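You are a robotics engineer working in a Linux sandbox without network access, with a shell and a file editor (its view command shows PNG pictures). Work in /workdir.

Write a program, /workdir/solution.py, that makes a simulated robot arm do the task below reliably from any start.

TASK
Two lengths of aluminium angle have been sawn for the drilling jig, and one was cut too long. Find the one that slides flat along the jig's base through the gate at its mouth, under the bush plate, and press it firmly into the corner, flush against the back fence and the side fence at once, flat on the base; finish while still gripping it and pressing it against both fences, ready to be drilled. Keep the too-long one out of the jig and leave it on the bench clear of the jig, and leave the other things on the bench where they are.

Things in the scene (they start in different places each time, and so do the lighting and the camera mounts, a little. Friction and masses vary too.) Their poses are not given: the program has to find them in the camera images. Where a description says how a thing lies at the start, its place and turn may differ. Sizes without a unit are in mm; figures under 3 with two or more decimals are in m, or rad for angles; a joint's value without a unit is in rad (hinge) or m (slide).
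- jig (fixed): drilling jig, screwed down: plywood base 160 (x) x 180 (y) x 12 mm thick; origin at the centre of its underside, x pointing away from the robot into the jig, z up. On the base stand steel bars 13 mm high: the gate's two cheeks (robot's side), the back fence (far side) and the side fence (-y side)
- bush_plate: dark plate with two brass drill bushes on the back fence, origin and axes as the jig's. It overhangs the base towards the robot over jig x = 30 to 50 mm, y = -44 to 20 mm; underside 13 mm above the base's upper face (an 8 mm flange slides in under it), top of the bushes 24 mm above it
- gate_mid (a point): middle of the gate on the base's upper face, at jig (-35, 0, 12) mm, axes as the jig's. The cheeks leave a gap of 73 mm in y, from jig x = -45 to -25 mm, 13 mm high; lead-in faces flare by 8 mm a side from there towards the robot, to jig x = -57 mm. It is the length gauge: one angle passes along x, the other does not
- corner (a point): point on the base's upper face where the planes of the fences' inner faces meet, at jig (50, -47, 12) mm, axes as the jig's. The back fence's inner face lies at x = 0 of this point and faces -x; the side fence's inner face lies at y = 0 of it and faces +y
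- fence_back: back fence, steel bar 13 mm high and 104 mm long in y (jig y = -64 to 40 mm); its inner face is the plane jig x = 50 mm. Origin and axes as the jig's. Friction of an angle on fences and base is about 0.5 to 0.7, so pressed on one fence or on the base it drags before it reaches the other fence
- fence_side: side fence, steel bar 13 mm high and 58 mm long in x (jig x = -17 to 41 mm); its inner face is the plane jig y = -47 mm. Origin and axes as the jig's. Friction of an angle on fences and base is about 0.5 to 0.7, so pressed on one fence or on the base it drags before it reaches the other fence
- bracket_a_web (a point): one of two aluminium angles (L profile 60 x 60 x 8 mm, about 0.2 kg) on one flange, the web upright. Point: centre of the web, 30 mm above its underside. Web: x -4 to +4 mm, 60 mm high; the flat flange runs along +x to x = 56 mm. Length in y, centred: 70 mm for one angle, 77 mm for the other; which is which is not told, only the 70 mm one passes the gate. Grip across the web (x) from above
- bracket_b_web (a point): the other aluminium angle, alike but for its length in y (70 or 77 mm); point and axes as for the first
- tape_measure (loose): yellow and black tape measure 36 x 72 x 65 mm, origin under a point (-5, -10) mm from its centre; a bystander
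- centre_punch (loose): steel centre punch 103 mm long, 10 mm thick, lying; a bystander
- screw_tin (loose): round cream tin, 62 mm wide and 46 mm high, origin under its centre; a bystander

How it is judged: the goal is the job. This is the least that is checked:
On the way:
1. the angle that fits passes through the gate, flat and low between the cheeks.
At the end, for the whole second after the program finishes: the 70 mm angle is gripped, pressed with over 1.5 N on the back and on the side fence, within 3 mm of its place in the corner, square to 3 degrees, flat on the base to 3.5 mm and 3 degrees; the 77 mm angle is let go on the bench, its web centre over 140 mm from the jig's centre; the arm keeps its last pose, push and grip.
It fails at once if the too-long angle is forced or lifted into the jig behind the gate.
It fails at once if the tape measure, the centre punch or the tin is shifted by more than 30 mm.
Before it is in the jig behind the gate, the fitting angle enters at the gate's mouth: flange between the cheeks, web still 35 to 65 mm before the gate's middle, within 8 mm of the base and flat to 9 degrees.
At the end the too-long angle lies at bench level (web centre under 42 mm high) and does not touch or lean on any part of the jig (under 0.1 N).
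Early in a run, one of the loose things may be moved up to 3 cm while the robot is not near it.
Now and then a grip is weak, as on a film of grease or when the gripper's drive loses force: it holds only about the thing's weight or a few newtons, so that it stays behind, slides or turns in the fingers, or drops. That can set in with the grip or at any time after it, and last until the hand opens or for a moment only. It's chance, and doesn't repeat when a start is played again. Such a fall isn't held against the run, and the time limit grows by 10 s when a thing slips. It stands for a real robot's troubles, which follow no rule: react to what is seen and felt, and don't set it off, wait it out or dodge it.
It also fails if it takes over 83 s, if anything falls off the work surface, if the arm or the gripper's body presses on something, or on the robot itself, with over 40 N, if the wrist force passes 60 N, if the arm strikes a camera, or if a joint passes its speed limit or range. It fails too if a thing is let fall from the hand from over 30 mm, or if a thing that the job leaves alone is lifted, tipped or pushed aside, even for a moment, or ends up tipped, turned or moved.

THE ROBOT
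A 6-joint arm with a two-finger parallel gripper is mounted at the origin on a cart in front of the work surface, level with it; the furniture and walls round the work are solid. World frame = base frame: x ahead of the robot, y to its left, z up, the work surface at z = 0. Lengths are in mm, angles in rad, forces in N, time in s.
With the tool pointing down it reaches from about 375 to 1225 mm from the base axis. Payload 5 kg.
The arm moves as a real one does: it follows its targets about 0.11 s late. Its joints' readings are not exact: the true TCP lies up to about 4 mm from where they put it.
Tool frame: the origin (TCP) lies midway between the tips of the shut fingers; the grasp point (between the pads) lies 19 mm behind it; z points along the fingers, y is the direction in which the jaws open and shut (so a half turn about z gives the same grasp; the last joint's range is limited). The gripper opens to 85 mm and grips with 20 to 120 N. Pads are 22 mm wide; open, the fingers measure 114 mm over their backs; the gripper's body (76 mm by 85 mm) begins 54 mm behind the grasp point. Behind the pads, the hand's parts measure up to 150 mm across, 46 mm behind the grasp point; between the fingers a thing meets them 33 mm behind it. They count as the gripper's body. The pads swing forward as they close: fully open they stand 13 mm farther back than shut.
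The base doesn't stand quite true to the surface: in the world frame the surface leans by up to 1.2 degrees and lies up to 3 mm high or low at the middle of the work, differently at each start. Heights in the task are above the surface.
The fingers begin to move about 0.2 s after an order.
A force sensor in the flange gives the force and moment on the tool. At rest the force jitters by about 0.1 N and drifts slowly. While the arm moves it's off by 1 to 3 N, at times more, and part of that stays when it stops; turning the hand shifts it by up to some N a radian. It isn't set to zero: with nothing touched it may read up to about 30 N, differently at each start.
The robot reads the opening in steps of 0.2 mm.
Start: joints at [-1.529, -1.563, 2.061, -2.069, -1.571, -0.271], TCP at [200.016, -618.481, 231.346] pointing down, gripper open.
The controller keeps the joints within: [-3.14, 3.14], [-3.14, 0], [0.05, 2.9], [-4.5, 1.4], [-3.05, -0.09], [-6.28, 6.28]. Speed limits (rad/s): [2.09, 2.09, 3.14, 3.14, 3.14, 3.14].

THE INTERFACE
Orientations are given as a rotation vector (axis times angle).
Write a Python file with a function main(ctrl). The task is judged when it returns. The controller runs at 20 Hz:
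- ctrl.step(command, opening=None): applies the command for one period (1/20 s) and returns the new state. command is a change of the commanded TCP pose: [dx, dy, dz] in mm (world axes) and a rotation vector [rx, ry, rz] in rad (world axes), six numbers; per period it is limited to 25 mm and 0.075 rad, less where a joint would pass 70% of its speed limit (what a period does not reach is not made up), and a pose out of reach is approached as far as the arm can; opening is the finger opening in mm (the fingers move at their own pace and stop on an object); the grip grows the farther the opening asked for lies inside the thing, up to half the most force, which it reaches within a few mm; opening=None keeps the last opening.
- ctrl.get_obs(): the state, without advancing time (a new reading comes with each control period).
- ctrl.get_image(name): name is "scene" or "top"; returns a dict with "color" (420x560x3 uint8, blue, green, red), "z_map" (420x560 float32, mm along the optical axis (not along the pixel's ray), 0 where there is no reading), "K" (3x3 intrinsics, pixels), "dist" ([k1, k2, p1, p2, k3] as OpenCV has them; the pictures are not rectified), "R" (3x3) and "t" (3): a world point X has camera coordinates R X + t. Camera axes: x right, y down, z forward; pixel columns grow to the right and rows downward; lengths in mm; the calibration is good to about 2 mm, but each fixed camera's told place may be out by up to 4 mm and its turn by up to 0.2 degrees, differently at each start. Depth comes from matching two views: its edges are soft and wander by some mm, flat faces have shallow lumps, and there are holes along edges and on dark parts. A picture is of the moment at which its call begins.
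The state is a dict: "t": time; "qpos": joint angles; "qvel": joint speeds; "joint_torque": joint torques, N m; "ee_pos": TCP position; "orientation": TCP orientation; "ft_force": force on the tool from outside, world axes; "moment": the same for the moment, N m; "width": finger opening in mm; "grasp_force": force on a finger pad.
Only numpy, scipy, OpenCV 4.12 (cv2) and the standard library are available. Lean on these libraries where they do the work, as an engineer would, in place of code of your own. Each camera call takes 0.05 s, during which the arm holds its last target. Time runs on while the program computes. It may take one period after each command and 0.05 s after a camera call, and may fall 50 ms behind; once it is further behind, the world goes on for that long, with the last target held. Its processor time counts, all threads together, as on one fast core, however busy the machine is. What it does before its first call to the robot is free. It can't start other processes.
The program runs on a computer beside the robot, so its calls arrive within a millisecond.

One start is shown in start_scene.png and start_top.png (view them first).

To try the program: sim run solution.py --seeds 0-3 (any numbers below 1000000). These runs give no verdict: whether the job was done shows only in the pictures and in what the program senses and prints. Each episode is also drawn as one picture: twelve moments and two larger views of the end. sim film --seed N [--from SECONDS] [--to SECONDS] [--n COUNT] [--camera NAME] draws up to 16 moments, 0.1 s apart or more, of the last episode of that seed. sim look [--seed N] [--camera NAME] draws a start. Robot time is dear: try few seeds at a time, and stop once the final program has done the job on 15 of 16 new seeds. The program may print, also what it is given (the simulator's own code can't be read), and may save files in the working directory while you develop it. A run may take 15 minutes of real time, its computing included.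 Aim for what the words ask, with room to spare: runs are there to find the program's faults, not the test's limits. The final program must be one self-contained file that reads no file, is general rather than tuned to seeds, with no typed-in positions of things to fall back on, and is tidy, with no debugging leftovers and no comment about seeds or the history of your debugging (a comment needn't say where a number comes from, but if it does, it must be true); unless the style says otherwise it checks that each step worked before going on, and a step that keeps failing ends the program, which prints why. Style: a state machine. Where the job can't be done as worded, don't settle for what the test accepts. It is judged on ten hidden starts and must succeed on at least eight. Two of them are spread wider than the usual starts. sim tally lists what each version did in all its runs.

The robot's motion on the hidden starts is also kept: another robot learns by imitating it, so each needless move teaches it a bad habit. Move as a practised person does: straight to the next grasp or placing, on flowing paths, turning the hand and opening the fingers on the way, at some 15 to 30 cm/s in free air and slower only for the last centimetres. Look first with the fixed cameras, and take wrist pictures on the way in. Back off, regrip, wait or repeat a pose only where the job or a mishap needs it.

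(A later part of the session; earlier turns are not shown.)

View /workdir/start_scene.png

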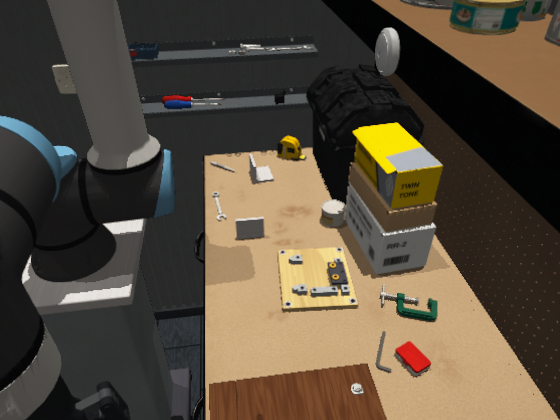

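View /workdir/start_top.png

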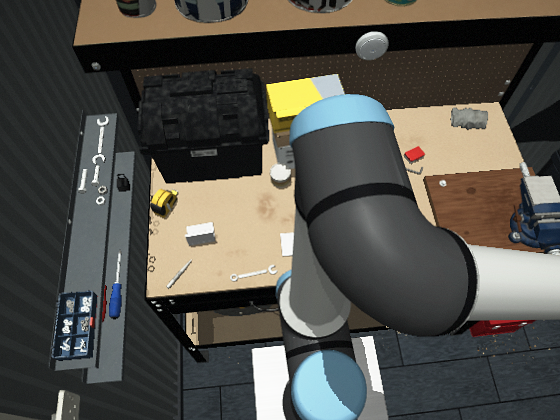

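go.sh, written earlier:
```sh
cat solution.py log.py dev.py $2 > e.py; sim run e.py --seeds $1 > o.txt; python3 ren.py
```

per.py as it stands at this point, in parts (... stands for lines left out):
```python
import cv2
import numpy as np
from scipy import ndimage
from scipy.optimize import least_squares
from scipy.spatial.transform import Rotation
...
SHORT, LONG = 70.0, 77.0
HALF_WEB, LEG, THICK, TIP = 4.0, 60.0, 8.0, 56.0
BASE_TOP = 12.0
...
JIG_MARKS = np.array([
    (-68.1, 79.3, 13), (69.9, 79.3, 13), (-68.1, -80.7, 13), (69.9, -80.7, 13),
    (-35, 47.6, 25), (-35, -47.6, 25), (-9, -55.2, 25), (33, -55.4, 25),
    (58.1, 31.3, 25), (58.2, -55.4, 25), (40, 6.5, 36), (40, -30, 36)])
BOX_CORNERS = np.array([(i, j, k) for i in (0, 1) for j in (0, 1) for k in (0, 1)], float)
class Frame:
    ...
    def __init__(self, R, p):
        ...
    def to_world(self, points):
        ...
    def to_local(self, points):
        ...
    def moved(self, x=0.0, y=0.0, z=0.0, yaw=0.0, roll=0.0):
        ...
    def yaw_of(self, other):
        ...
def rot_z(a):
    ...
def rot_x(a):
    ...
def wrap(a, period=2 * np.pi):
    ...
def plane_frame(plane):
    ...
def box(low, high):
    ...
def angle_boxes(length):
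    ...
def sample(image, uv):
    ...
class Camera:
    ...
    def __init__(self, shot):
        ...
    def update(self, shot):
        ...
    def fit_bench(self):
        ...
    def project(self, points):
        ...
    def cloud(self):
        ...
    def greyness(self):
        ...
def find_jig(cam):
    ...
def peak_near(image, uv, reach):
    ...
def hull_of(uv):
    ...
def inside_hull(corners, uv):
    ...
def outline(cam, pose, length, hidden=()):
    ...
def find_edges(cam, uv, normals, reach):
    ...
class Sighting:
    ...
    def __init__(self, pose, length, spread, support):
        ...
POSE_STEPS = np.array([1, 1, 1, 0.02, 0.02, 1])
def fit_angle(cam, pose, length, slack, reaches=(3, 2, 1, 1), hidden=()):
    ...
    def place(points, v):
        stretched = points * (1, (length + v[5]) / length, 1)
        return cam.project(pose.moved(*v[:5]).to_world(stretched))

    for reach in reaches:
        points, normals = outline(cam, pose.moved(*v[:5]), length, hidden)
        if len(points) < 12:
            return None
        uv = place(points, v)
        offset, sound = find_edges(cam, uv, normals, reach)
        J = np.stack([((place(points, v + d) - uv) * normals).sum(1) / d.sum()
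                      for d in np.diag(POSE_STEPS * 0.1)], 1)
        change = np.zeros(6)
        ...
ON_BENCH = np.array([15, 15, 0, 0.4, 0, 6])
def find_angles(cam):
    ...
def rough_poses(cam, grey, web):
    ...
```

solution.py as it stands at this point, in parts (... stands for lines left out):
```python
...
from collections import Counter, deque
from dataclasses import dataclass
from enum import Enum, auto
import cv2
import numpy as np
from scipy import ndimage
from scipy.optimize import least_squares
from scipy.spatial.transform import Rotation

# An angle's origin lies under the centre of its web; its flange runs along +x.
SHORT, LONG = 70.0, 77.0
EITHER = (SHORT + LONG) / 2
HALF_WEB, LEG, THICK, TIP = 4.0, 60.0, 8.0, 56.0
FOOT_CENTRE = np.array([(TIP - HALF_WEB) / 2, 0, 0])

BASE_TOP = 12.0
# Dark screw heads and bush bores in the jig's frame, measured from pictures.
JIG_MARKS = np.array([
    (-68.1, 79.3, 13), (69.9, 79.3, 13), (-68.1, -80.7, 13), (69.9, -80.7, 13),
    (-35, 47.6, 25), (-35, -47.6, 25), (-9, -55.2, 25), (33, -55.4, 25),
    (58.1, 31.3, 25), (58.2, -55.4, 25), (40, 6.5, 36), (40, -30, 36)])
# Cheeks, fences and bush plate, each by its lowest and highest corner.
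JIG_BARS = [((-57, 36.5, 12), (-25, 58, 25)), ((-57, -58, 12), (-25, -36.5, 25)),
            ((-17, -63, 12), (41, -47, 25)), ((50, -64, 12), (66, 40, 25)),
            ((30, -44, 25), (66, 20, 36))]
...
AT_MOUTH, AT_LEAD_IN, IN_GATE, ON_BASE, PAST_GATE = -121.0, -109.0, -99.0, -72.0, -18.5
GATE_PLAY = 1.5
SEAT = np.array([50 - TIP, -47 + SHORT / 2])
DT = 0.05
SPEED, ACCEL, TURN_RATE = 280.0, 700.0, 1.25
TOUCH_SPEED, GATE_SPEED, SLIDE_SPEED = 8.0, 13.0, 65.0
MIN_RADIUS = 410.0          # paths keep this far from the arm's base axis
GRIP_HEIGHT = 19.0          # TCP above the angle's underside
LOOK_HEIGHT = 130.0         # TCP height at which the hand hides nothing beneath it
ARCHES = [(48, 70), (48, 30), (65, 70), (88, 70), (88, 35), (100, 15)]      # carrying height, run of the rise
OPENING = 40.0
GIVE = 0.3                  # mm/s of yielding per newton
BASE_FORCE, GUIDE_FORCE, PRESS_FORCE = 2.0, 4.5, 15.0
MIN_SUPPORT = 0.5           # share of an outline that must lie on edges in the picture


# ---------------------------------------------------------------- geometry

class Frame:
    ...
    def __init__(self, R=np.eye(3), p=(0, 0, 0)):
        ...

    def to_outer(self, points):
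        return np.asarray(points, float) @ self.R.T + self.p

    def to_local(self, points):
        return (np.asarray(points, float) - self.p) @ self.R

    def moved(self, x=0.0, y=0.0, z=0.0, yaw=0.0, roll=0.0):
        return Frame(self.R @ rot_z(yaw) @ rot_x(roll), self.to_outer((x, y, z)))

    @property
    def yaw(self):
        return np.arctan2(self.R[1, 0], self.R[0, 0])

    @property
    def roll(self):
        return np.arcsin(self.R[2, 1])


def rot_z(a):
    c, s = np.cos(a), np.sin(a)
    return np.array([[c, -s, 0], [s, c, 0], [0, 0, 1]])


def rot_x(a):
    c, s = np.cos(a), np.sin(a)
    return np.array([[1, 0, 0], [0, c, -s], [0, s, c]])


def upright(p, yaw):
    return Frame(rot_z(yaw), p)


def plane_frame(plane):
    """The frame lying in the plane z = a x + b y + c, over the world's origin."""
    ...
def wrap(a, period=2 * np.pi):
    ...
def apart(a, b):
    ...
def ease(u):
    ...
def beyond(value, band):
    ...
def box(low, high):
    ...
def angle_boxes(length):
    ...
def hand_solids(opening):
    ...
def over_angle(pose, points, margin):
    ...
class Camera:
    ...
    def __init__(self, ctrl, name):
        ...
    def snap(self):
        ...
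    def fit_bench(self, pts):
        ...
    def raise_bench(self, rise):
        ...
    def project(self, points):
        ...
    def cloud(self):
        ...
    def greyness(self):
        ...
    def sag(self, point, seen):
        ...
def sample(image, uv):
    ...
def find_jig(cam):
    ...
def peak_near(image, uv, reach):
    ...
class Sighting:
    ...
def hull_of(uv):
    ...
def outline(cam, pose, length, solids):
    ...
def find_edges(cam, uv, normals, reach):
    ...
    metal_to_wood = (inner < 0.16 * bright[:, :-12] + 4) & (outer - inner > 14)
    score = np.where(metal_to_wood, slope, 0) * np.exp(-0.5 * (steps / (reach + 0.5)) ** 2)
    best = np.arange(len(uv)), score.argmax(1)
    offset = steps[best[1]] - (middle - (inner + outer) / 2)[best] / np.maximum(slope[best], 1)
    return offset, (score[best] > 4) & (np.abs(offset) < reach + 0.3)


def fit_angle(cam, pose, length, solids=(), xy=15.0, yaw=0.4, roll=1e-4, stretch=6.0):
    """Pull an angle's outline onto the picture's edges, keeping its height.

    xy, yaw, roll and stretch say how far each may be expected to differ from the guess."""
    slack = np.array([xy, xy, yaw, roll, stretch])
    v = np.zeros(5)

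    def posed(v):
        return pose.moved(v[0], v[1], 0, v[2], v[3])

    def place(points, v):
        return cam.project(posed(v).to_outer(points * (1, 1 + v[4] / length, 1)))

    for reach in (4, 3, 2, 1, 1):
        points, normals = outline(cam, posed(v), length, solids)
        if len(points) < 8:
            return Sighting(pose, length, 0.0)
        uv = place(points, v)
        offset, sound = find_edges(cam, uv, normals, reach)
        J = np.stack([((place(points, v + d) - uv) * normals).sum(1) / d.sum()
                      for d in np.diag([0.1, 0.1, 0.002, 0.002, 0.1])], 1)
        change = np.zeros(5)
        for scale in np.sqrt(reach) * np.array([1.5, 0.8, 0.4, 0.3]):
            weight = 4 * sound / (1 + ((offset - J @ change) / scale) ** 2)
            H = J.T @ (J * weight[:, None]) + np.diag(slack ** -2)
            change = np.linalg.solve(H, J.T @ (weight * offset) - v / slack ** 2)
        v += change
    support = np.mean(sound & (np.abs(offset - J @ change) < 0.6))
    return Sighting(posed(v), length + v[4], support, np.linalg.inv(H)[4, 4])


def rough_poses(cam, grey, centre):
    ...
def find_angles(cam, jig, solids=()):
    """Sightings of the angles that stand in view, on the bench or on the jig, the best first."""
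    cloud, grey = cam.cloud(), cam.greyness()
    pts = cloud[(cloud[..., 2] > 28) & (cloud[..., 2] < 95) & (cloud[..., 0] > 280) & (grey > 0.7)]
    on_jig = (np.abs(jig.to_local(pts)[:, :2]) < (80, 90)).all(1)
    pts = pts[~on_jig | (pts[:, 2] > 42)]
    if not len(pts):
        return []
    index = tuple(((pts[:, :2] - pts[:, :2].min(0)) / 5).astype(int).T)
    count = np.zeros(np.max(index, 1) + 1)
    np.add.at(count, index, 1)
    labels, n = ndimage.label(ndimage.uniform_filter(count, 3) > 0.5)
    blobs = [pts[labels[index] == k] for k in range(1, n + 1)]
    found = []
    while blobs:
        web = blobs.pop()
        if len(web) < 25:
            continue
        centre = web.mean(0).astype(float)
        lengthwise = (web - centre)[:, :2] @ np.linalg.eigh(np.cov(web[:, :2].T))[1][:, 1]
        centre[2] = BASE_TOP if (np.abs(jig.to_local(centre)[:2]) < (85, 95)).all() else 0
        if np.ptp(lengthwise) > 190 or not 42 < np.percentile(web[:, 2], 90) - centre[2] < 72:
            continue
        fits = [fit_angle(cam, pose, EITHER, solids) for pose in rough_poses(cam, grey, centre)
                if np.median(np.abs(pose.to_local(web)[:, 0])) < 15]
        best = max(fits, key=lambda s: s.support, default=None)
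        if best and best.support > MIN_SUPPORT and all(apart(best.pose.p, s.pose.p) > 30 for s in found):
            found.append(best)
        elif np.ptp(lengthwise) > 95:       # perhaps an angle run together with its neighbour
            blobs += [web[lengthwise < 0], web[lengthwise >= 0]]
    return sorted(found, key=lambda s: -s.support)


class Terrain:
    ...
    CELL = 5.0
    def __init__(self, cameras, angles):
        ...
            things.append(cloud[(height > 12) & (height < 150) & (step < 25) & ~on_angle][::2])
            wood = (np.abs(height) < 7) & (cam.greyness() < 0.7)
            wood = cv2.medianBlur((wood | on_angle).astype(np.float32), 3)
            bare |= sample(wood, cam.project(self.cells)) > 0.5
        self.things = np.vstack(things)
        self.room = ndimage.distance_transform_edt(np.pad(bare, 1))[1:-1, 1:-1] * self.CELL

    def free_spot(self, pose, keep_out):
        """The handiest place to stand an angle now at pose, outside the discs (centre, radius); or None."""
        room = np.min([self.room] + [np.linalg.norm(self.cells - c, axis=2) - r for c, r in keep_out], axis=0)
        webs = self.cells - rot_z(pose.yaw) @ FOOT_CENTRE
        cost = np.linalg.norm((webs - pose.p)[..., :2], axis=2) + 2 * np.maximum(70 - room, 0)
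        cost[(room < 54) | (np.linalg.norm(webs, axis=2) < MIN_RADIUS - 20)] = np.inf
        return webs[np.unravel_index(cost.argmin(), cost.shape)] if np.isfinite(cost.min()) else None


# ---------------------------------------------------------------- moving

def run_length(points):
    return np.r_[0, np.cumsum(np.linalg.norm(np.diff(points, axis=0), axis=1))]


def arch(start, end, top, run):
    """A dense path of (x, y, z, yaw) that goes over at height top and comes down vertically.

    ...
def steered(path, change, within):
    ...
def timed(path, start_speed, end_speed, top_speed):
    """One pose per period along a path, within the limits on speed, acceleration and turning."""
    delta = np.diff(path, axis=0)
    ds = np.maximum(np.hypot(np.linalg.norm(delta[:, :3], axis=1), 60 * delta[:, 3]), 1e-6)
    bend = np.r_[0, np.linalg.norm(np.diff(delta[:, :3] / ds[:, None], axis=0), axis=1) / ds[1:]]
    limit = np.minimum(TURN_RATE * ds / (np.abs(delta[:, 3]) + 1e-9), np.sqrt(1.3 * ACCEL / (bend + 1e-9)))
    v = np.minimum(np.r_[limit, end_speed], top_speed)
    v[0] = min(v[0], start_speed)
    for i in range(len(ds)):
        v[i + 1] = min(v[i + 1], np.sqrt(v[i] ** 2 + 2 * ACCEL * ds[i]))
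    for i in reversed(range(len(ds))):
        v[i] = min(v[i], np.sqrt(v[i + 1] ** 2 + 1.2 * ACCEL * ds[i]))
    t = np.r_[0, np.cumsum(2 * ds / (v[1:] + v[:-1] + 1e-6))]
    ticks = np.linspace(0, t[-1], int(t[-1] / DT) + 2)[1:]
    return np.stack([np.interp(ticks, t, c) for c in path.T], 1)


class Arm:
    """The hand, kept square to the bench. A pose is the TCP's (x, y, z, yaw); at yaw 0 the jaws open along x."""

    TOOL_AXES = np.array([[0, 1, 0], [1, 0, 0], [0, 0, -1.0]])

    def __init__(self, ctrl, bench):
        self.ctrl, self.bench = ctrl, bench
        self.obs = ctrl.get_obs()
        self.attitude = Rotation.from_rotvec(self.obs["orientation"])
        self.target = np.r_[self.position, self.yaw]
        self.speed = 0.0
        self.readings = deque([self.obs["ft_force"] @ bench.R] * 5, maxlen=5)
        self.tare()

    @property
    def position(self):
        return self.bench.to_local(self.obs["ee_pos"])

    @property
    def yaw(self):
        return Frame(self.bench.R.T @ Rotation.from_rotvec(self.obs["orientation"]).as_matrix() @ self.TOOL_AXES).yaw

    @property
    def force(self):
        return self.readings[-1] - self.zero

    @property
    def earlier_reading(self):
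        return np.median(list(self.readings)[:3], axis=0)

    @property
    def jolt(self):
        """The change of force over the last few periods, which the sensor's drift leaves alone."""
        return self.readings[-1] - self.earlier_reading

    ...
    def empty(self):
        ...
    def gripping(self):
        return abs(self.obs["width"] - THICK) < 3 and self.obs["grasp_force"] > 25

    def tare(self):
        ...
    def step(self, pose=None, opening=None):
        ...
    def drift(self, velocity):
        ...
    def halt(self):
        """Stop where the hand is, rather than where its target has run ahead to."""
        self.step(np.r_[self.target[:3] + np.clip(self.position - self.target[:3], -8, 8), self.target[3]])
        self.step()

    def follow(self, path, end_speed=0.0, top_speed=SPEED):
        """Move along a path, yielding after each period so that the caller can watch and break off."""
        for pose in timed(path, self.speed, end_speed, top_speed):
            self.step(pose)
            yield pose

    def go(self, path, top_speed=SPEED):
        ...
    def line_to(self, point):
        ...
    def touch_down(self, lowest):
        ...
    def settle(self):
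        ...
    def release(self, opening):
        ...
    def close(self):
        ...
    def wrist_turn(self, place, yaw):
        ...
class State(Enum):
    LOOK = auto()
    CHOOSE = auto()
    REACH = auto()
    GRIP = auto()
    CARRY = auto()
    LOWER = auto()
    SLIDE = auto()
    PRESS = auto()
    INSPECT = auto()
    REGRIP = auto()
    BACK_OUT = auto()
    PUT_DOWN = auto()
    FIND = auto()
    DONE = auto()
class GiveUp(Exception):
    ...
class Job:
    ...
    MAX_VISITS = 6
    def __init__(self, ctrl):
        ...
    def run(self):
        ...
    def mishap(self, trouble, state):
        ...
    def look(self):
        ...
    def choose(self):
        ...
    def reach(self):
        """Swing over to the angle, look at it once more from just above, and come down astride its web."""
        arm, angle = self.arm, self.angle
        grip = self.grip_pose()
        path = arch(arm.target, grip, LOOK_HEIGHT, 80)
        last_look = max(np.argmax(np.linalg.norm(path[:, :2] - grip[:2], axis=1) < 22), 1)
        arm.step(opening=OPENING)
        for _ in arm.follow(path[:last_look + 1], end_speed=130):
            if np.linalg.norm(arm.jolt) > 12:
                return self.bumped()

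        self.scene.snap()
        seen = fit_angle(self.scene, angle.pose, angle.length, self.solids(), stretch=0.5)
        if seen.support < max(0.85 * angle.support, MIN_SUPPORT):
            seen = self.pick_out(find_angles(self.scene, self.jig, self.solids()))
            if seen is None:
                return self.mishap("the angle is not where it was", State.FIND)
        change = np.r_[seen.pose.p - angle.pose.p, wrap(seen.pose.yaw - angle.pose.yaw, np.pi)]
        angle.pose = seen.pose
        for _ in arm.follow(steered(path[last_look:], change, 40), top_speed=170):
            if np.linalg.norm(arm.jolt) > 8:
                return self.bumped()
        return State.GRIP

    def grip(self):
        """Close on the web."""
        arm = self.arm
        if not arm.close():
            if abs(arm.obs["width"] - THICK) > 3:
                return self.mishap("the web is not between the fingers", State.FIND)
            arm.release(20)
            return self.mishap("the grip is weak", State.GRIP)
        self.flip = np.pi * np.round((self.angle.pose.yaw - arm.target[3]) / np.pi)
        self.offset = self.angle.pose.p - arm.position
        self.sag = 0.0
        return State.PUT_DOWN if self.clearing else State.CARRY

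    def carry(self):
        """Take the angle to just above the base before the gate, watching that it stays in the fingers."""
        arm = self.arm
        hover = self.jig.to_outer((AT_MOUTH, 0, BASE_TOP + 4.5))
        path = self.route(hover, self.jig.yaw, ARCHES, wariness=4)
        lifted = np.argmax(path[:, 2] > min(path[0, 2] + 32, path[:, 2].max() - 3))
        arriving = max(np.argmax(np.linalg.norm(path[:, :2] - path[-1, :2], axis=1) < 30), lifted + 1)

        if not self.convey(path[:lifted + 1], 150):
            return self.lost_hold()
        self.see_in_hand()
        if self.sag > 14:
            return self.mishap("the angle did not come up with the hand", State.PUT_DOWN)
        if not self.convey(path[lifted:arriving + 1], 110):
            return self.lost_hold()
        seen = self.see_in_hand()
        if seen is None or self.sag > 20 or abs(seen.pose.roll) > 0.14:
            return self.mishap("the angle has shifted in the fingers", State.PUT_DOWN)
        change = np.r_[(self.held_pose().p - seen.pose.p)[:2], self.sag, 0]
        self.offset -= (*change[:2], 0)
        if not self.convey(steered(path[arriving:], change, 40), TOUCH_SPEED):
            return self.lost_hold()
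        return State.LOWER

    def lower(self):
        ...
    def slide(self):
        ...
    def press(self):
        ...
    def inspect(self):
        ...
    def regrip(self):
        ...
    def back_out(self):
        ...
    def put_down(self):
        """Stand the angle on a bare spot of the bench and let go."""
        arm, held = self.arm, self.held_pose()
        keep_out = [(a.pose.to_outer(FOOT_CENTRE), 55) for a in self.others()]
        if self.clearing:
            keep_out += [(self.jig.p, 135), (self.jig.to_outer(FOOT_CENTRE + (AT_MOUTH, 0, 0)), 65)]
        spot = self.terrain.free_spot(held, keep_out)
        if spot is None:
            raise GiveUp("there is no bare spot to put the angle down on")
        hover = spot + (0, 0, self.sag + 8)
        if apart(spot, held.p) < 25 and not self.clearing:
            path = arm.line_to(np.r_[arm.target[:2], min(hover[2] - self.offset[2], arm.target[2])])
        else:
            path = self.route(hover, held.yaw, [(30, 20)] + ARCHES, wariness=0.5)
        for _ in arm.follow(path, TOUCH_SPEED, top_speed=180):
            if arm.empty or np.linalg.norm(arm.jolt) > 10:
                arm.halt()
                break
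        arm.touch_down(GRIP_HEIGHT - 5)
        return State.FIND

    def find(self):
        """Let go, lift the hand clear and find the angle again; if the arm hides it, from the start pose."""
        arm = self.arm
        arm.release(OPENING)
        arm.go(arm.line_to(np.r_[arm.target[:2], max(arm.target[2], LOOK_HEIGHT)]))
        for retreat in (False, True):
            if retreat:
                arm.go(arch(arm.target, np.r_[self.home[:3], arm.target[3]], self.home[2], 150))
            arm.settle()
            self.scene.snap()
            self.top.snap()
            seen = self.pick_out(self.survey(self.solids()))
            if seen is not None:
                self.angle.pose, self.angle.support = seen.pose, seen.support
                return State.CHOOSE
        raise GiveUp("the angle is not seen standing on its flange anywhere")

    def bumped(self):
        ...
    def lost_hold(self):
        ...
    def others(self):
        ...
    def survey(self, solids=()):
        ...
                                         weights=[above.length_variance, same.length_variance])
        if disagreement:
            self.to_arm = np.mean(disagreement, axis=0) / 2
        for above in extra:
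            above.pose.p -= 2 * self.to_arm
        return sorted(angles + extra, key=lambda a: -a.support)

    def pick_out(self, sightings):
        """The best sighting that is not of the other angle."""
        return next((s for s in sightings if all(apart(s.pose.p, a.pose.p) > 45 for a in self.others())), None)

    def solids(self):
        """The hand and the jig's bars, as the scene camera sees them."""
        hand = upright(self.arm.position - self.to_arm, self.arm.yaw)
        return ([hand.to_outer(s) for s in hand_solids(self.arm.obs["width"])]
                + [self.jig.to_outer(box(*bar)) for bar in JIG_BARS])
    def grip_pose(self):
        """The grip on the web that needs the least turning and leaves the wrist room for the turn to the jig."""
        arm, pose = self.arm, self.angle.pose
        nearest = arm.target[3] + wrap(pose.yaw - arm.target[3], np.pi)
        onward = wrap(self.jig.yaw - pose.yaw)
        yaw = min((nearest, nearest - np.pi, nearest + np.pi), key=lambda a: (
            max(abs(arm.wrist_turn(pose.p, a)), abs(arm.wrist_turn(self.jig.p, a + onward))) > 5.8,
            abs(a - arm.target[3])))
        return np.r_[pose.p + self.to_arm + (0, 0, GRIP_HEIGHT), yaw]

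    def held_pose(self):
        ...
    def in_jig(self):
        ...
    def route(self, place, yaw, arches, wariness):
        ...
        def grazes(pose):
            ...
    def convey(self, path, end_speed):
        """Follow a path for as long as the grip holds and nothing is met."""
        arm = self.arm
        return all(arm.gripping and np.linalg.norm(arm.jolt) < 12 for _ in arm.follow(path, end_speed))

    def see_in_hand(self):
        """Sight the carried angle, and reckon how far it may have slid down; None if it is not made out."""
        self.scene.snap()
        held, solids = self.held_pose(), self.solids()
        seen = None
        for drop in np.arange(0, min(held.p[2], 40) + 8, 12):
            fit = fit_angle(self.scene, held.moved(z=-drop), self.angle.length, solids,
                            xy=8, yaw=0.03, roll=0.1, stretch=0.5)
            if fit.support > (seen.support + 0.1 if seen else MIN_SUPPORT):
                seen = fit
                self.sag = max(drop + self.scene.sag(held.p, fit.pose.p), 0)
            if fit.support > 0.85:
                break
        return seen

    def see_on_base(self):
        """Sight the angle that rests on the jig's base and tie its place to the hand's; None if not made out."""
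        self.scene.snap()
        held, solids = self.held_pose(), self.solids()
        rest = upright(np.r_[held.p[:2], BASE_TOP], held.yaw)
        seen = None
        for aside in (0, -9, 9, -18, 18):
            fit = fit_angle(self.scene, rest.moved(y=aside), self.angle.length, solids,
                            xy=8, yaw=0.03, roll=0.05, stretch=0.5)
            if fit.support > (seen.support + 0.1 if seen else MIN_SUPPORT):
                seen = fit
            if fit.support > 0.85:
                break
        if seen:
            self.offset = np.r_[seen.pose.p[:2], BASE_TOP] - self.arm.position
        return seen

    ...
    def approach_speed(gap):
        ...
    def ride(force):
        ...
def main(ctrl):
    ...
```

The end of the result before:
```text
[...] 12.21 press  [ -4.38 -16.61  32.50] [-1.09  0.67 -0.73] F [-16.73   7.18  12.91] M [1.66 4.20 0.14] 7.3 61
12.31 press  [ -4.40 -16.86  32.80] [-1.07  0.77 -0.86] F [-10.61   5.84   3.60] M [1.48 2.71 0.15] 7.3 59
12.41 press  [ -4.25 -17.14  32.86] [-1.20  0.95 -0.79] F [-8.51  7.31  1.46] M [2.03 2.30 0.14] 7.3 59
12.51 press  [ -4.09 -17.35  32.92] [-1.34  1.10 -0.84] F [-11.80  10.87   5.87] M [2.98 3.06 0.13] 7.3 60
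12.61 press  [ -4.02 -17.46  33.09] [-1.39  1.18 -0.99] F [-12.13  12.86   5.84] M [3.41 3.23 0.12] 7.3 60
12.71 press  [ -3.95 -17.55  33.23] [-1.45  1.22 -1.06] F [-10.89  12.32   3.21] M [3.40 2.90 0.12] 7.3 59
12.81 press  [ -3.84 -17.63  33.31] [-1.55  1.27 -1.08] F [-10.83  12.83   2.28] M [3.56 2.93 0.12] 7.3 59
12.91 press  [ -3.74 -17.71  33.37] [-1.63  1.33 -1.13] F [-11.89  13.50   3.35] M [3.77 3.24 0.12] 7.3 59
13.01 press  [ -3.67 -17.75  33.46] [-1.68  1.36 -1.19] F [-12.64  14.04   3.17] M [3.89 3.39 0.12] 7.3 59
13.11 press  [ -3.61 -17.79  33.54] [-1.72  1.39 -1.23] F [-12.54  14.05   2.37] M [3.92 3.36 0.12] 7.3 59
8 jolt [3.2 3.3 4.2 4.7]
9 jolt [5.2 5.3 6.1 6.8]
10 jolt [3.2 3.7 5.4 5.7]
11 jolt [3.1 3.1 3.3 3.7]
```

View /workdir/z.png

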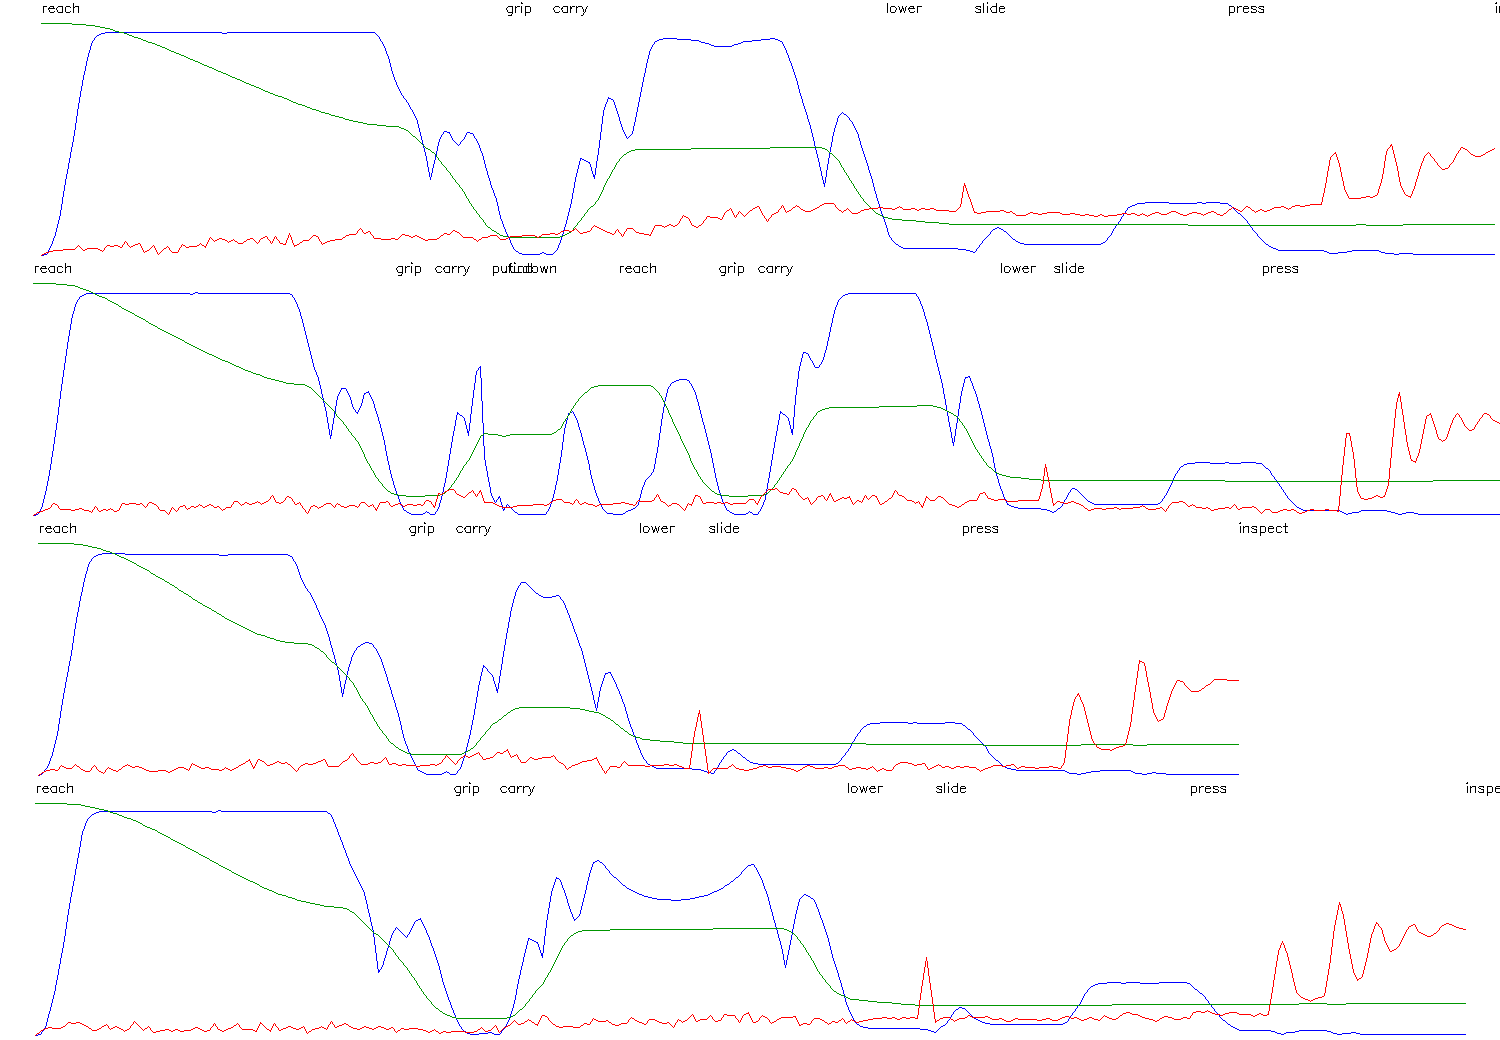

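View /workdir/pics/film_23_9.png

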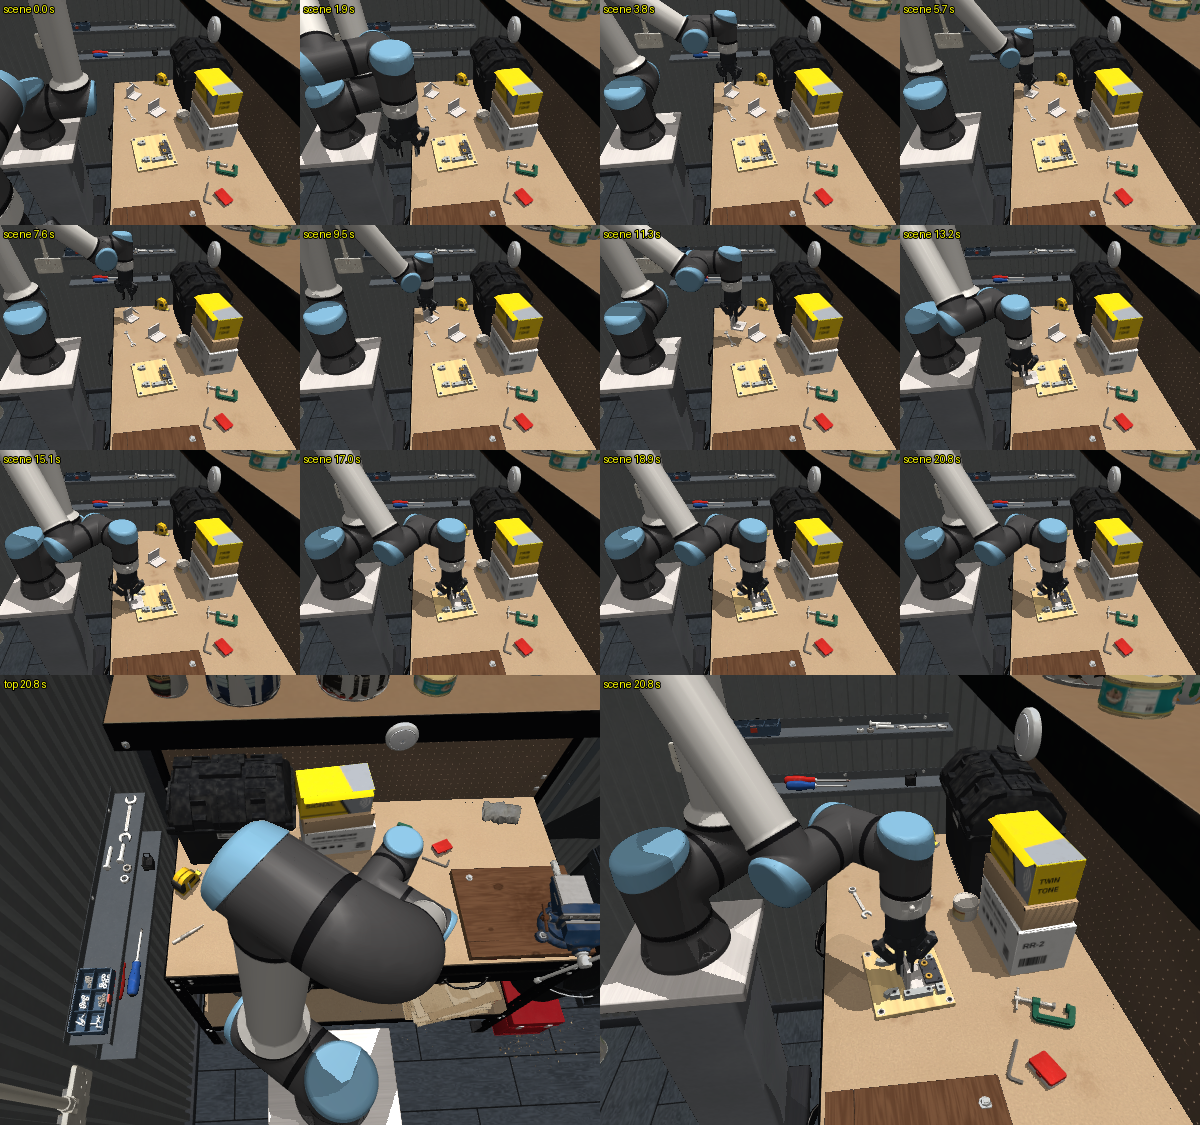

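```bash
cd /workdir; python3 - <<'E'
s=open('solution.py').read()
def rep(a,b,n=1):
    global s
    assert s.count(a)==n,(s.count(a),a)
    s=s.replace(a,b)
rep('self.obs["grasp_force"] > 25','self.obs["grasp_force"] > FIRM_GRIP')
rep('GIVE = 0.3 ','FIRM_GRIP = 45.0\nGIVE = 0.3 ')
# pitch
rep('''    def moved(self, x=0.0, y=0.0, z=0.0, yaw=0.0, roll=0.0):
        return Frame(self.R @ rot_z(yaw) @ rot_x(roll), self.to_outer((x, y, z)))
''','''    def moved(self, x=0.0, y=0.0, z=0.0, yaw=0.0, roll=0.0, pitch=0.0):
        lean = cv2.Rodrigues(np.array([roll, pitch, 0.0]))[0]
        return Frame(self.R @ rot_z(yaw) @ lean, self.to_outer((x, y, z)))
''')
rep('''        return np.arcsin(self.R[2, 1])
''','''        return np.arcsin(self.R[2, 1])

    @property
    def tilt(self):
        return np.hypot(*self.R[2, :2])
''')
a=s.index('def rot_x');b=s.index('def upright');s=s[:a]+s[b:]
rep('yaw=0.4, roll=1e-4, stretch=6.0):','yaw=0.4, roll=1e-4, pitch=1e-4, stretch=6.0):')
rep('xy, yaw, roll and stretch say','xy, yaw, roll, pitch and stretch say')
rep('''np.array([xy, xy, yaw, roll, stretch])
    v = np.zeros(5)''','''np.array([xy, xy, yaw, roll, pitch, stretch])
    v = np.zeros(6)''')
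rep('pose.moved(v[0], v[1], 0, v[2], v[3])','pose.moved(*v[:2], 0, *v[2:5])')
rep('1 + v[4] / length','1 + v[5] / length')
rep('[0.1, 0.1, 0.002, 0.002, 0.1]','[0.1, 0.1, 0.002, 0.002, 0.002, 0.1]')
rep('change = np.zeros(5)','change = np.zeros(6)')
rep('length + v[4], support, np.linalg.inv(H)[4, 4]','length + v[5], support, np.linalg.inv(H)[5, 5]')
rep('''        centre[2] = BASE_TOP if (np.abs(jig.to_local(centre)[:2]) < (85, 95)).all() else 0
''','''        off_base = (np.abs(jig.to_local(centre)[:2]) - BASE_HALF).max()
        centre[2] = BASE_TOP if off_base < 0 else 0
        lean = 0.2 if off_base < TIP + 10 else 1e-4         # it may rest partly on the jig
''')
rep('''not 42 < np.percentile(web[:, 2], 90) - centre[2] < 72:''','''not 42 < np.percentile(web[:, 2], 90) - centre[2] < 74:''')
rep('''[fit_angle(cam, pose, EITHER, solids) for pose in rough_poses(cam, grey, centre)
                if np.median''','''[fit_angle(cam, pose, EITHER, solids, roll=lean, pitch=lean)
                for pose in rough_poses(cam, grey, centre) if np.median''')
rep('''[:, 0])) < 15]''','''[:, 0])) < 18]''')
rep('[:, :2]) < (80, 90)).all(1)','[:, :2]) < BASE_HALF).all(1)')
rep('BASE_TOP = 12.0\n','BASE_HALF, BASE_TOP = (80, 90), 12.0\n')
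rep('''        return np.r_[pose.p + self.to_arm + (0, 0, GRIP_HEIGHT), yaw]''','''        web = pose.to_outer((0, 0, LEG / 2)) + self.to_arm
        return np.r_[web[:2], pose.p[2] + GRIP_HEIGHT + 25 * pose.tilt, yaw]''')
rep('return State.PUT_DOWN if self.clearing else State.CARRY','return State.PUT_DOWN if self.clearing or self.angle.pose.tilt > 0.1 else State.CARRY')
rep('''        change = np.r_[seen.pose.p - angle.pose.p, wrap(seen.pose.yaw - angle.pose.yaw, np.pi)]
        angle.pose = seen.pose
''','''        angle.pose = seen.pose
        change = self.grip_pose() - grip
        change[3] = wrap(change[3], np.pi)
''')
rep('xy=8, yaw=0.03, roll=0.1, stretch=0.5','xy=8, yaw=0.03, roll=0.1, stretch=1.5')
rep('xy=8, yaw=0.03, roll=0.05, stretch=0.5','xy=8, yaw=0.03, roll=0.05, stretch=1.5')
rep('self.solids(), stretch=0.5)','self.solids(), stretch=1.5)')
# picking out
rep('''    def pick_out(self, sightings):
        """The best sighting that is not of the other angle."""
        return next((s for s in sightings if all(apart(s.pose.p, a.pose.p) > 45 for a in self.others())), None)
''','''    def pick_out(self, sightings, near):
        """The sighting nearest to a place that is not of the other angle, or None."""
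        ours = [s for s in sightings if all(apart(s.pose.p, a.pose.p) > 45 for a in self.others())]
        return min(ours, key=lambda s: apart(s.pose.p, near), default=None)
''')
rep('self.pick_out(find_angles(self.scene, self.jig, self.solids()))','self.pick_out(find_angles(self.scene, self.jig, self.solids()), angle.pose.p)')
rep('self.pick_out(self.survey(self.solids()))','self.pick_out(self.survey(self.solids()), last_place)')
rep('''        arm = self.arm
        arm.release(OPENING)
''','''        arm, last_place = self.arm, self.arm.target
        arm.release(OPENING)
''')
# free spot
a=s.index('    def free_spot');b=s.index('# ---------------------------------------------------------------- moving')
s=s[:a]+'''    def free_spot(self, pose, keep_out):
        """The handiest place to stand an angle now at pose, outside the discs (centre, radius); or None."""
        room = np.min([self.room] + [np.linalg.norm(self.cells - c, axis=2) - r for c, r in keep_out], axis=0)
        webs = self.cells - rot_z(pose.yaw) @ FOOT_CENTRE
        way = np.linalg.norm((webs - pose.p)[..., :2], axis=2)
        if room.flat[way.argmin()] > 50:
            return pose.p * (1, 1, 0)
        cost = way + 2 * np.maximum(70 - room, 0)
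        cost[(room < 54) | (np.linalg.norm(webs, axis=2) < MIN_RADIUS - 20)] = np.inf
        return webs.reshape(-1, 3)[cost.argmin()] if np.isfinite(cost.min()) else None


'''+s[b:]
rep('if apart(spot, held.p) < 25 and not self.clearing:','if apart(spot, held.p) < 1:')
# last stretch
rep('''        if not self.convey(steered(path[arriving:], change, 40), TOUCH_SPEED):
            return self.lost_hold()
''','''        # From here even a weak grip lands the flange on the base, where it can be taken afresh.
        for _ in arm.follow(steered(path[arriving:], change, 40), TOUCH_SPEED):
            if arm.empty or np.linalg.norm(arm.jolt) > MAX_JOLT:
                return self.lost_hold()
''')
rep('np.linalg.norm(arm.jolt) > MAX_JOLT','arm.jolted')
rep('np.linalg.norm(arm.jolt) > 12','arm.jolted')
rep('np.linalg.norm(arm.jolt) > 8','arm.jolted')
rep('np.linalg.norm(arm.jolt) > 10','arm.jolted')
rep('np.linalg.norm(arm.jolt) < 12','not arm.jolted')
rep('''    def jolt(self):
        """The change of force over the last few periods, which the sensor's drift leaves alone."""
        return self.readings[-1] - self.earlier_reading
''','''    def jolted(self):
        """Whether the force has just jumped by more than motion alone makes it."""
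        return np.linalg.norm(self.readings[-1] - self.earlier_reading) > 12
''')
# picture leads
rep('''    """One pose per period along a path, within the limits on speed, acceleration and turning."""
''','''    """One pose per period along a path, within the limits on speed, acceleration and turning.

    A path that starts or ends at speed does so for a picture, during which the target is held;
    half a period is made up on each side of it."""
''')
rep('''    ticks = np.linspace(0, t[-1], int(t[-1] / DT) + 2)[1:]
''','''    first, last = (DT / 2 * (speed > 50) for speed in (v[0], v[-1]))
    periods = max(round((t[-1] - first - last) / DT), 1)
    ticks = np.r_[np.linspace(first, t[-1] - last, periods + 1)[1:-1], t[-1]]
''')
rep('''            self.step(pose)
            yield pose
''','''            self.step(pose)
            yield pose
        self.speed = min(self.speed, end_speed)
''')
rep('''        self.step(np.r_[self.target[:3] + np.clip(self.position - self.target[:3], -8, 8), self.target[3]])
        self.step()
''','''        back = 0.5 * (self.position - self.target[:3])
        self.step(self.target + np.r_[back, 0])
        self.step()
''')
rep('''"""Stop where the hand is, rather than where its target has run ahead to."""''','''"""Stop short of where the target has run ahead to."""''')
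open('solution.py','w').write(s)
E
OMP_NUM_THREADS=1 python3 t2.py | cut -c1-120
cat > i1.py <<'E'

def inject(job,ctrl):
    f=job.look
    def g():
        r=f();a,b=sorted(job.angles,key=lambda s:s.length);a.length,b.length=73.0,72.9;return r
    job.look=g
E
cat > i2.py <<'E'

def inject(job,ctrl):
    f=job.slide;done=[]
    def g():
        if not done:
            done.append(1);return State.FIND
        return f()
    job.slide=g
E
sh go.sh 7 i1.py;  sh go.sh 3 i2.py
```

```text
0 CHOOSE 0.48 0.002 [(76.6, 1.0), (68.7, 0.92)] [ 0.8 -2.   0. ] False top 48.0 T 1.4500000000000002 [477. -16.   0.] [4
1 CHOOSE 0.48 0.002 [(68.3, 0.96), (75.8, 0.91)] [-3.2  0.   0. ] False top 48.0 T 1.4000000000000001 [467. -40.   0.] [
2 CHOOSE 0.42 0.003 [(71.4, 0.98), (76.6, 0.73)] [ 3.2 -1.7  0. ] False top 48.0 T 2.85 [512.  91.   0.] [512.  91.   0.
3 CHOOSE 0.52 0.002 [(75.7, 1.0), (69.0, 1.0)] [-0.5 -1.3  0. ] False top 48.0 T 1.6500000000000001 [505.  34.   0.] [50
4 CHOOSE 0.50 0.003 [(68.7, 1.0), (75.7, 0.97)] [ 0.3 -2.   0. ] False top 48.0 T 2.35 [435. 159.   0.] [435. 159.   0.]
5 CHOOSE 0.46 0.004 [(68.6, 0.98), (76.4, 0.97)] [ 0.  -2.5  0. ] False top 88.0 T 2.2 [493. 170.   0.] [493. 170.   0.]
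6 CHOOSE 0.45 0.006 [(76.0, 1.0), (69.2, 0.99)] [ 0.1 -1.3  0. ] False top 88.0 T 2.7 [514. 198.   0.] [514. 198.   0.] 
7 CHOOSE 0.37 0.003 [(68.5, 0.98), (76.4, 0.63)] [ 1.5 -1.7  0. ] False top 48.0 T 2.5 [445. -16.   0.] [445. -16.   0.]
8 CHOOSE 0.47 0.007 [(76.1, 0.97), (69.1, 0.76)] [-1.1 -2.2  0. ] False top 88.0 T 3.1 [486. 363.   0.] [486. 363.   0.]
9 CHOOSE 0.44 0.005 [(76.4, 0.99), (69.5, 0.94)] [ 4.4 -2.5  0. ] False top 88.0 T 2.75 [407. 289.   0.] [407. 289.   0.
10 CHOOSE 0.45 0.003 [(76.7, 1.0), (69.4, 0.99)] [ 1.2 -1.1  0. ] False top 48.0 T 1.6500000000000001 [482.  99.   0.] [
11 CHOOSE 0.41 0.006 [(70.2, 0.94), (77.2, 0.94)] [0.  0.1 0. ] False top 88.0 T 3.3000000000000003 [548. 203.   0.] [54
12 CHOOSE 0.50 0.003 [(69.5, 1.0), (75.7, 0.94)] [-1.5 -1.9  0. ] False top 48.0 T 2.15 [538. 146.   0.] [538. 146.   0.
13 CHOOSE 0.43 0.003 [(76.6, 1.0), (70.0, 1.0)] [ 1.9 -1.6  0. ] False top 48.0 T 1.9000000000000001 [455. 132.   0.] [4
14 CHOOSE 0.42 0.005 [(69.2, 1.0), (76.2, 0.98)] [-0.9  0.3  0. ] False top 88.0 T 2.75 [519. 273.   0.] [519. 273.   0.
15 CHOOSE 0.37 0.006 [(75.5, 0.98), (68.9, 0.98)] [0.4 0.7 0. ] False top 88.0 T 2.8000000000000003 [448. 261.   0.] [44
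7.275 [-122.5   -2.6   23.7] [-120.3    0.2   42.7] [-0.3  0.4] 0.9868421052631579 4.9042529810913775 0.0132393836975097
9.475 [-122.    -2.8   12. ] [-119.7   -0.2   31.2] [0.1 0.6] 1.0 4.9042529810913775 0.010887622833251953
16.325 [-18.9  -1.2  12. ] [-16.2   1.1  32. ] [0.1 0.2] 1.0 4.9042529810913775 0.01078176498413086
22.875 [ -6.1 -12.4  12. ] [-3.5 -9.7 31.8] [0.  0.3] 1.0 4.9042529810913775 0.010059118270874023
seed 7: stopped at 5.00 s: the arm or the gripper's body pressed on something with over 40 N (gripper body on tool_ledges_c0) (5.0 s, 0.42 s of it while the program computed)
  peaks (forces smoothed over 0.04 s; joint_speed as a share of its limit): {'wrist_N': 44.69, 'joint_speed': 0.35}
  printed:
      fit reach 4.5 d [-0.6 -5.5 -0. ] jig [-191.8  573.5   -0. ] yaw -1.0 roll 0.0 sup 0.15
      fit reach 4.5 d [ 1.7 -4.3  0. ] jig [-116.8  184.3    0. ] yaw 2.3 roll -0.0 sup 0.99
      fit reach 4.6 d [-1.9 -0.3  0. ] jig [-120.8  153.5    0. ] yaw 3.1 roll -0.0 sup 0.55
      fit reach 4.6 d [-2.1  7.6  0. ] jig [-116.9  183.9    0. ] yaw 2.8 roll 0.0 sup 0.34
      fit reach 4.6 d [ 0.4 -2.1  0. ] jig [-170.   588.5    0. ] yaw -0.5 roll 0.0 sup 0.61
      fit reach 4.6 d [-0.1  0.   0. ] jig [-176.5  565.2    0. ] yaw 1.6 roll 0.0 sup 0.39
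    look@0.0 choose@0.4 L [73.0, 72.9] off [0. 0. 0.] end [-167.9  582.7]
seed 7 drawn, picture: /workdir/pics/film_24_7.png
1 run

seed 3: ran (38.46 s, 2.16 s of it while the program computed)
  peaks (forces smoothed over 0.04 s; joint_speed as a share of its limit): {'wrist_N': 40.65, 'joint_speed': 0.32}
  printed:
      fit reach 3.4 d [-0.1 -0.2 -0. ] jig [-47.3 252.4  -0. ] yaw -0.3 roll 0.0 sup 0.98
      fit carry 4.9 d [-0.9 -0.   0. ] jig [-49.6 249.8  14.7] yaw 0.2 roll 1.3 sup 1.00
      fit carry 5.9 d [-0.6 -0.2  0. ] jig [-108.6   44.2   46.5] yaw 0.4 roll -0.3 sup 1.00
      fit lower 7.3 d [ 0.4 -0.7  0. ] jig [-120.4   -1.    12. ] yaw 0.4 roll -0.2 sup 0.95
      fit reach 9.3 d [-0.  0. -0.] jig [-125.5   -1.    -0. ] yaw -0.0 roll -1.0 sup 0.71
    11.5 s: the web is not between the fingers; next FIND
      fit reach 13.5 d [-0.  0. -0.] jig [-116.3   -1.    -0. ] yaw -0.0 roll 0.0 sup 0.96
    15.5 s: the web is not between the fingers; next FIND
      fit reach 17.5 d [-0.   0.1 -0. ] jig [-118.    -5.9   -0. ] yaw -0.2 roll -2.1 sup 0.77
    19.6 s: the web is not between the fingers; next FIND
      fit reach 21.6 d [-0. -0. -0.] jig [-116.1   -8.4   -0. ] yaw -0.0 roll -1.6 sup 0.80
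    23.7 s: the web is not between the fingers; next FIND
      fit reach 30.5 d [-0.3  0.6  0. ] jig [-116.1  -10.2    0. ] yaw 0.0 roll -1.1 sup 0.84
    32.3 s: the web is not between the fingers; next FIND
    Stopped in FIND: the angle is not seen standing on its flange anywhere
    look@0.0 choose@0.4 reach@0.4 grip@4.1 carry@4.6 lower@6.4 find@7.3 choose@9.2 reach@9.2 grip@10.4 find@11.5 choose@13.3 reach@13.3 grip@14.4 find@15.5 choose@17.3 reach@17.3 grip@18.5 find@19.6 choose@21.4 reach@21.4 grip@22.5 find@23.7 choose@28.5 reach@28.5 grip@31.2 L [75.7, 69.0] off [  0.2   0.4 -17.8] end [-368.4 -389.2]
seed 3 drawn, picture: /workdir/pics/film_25_3.png
1 run
```

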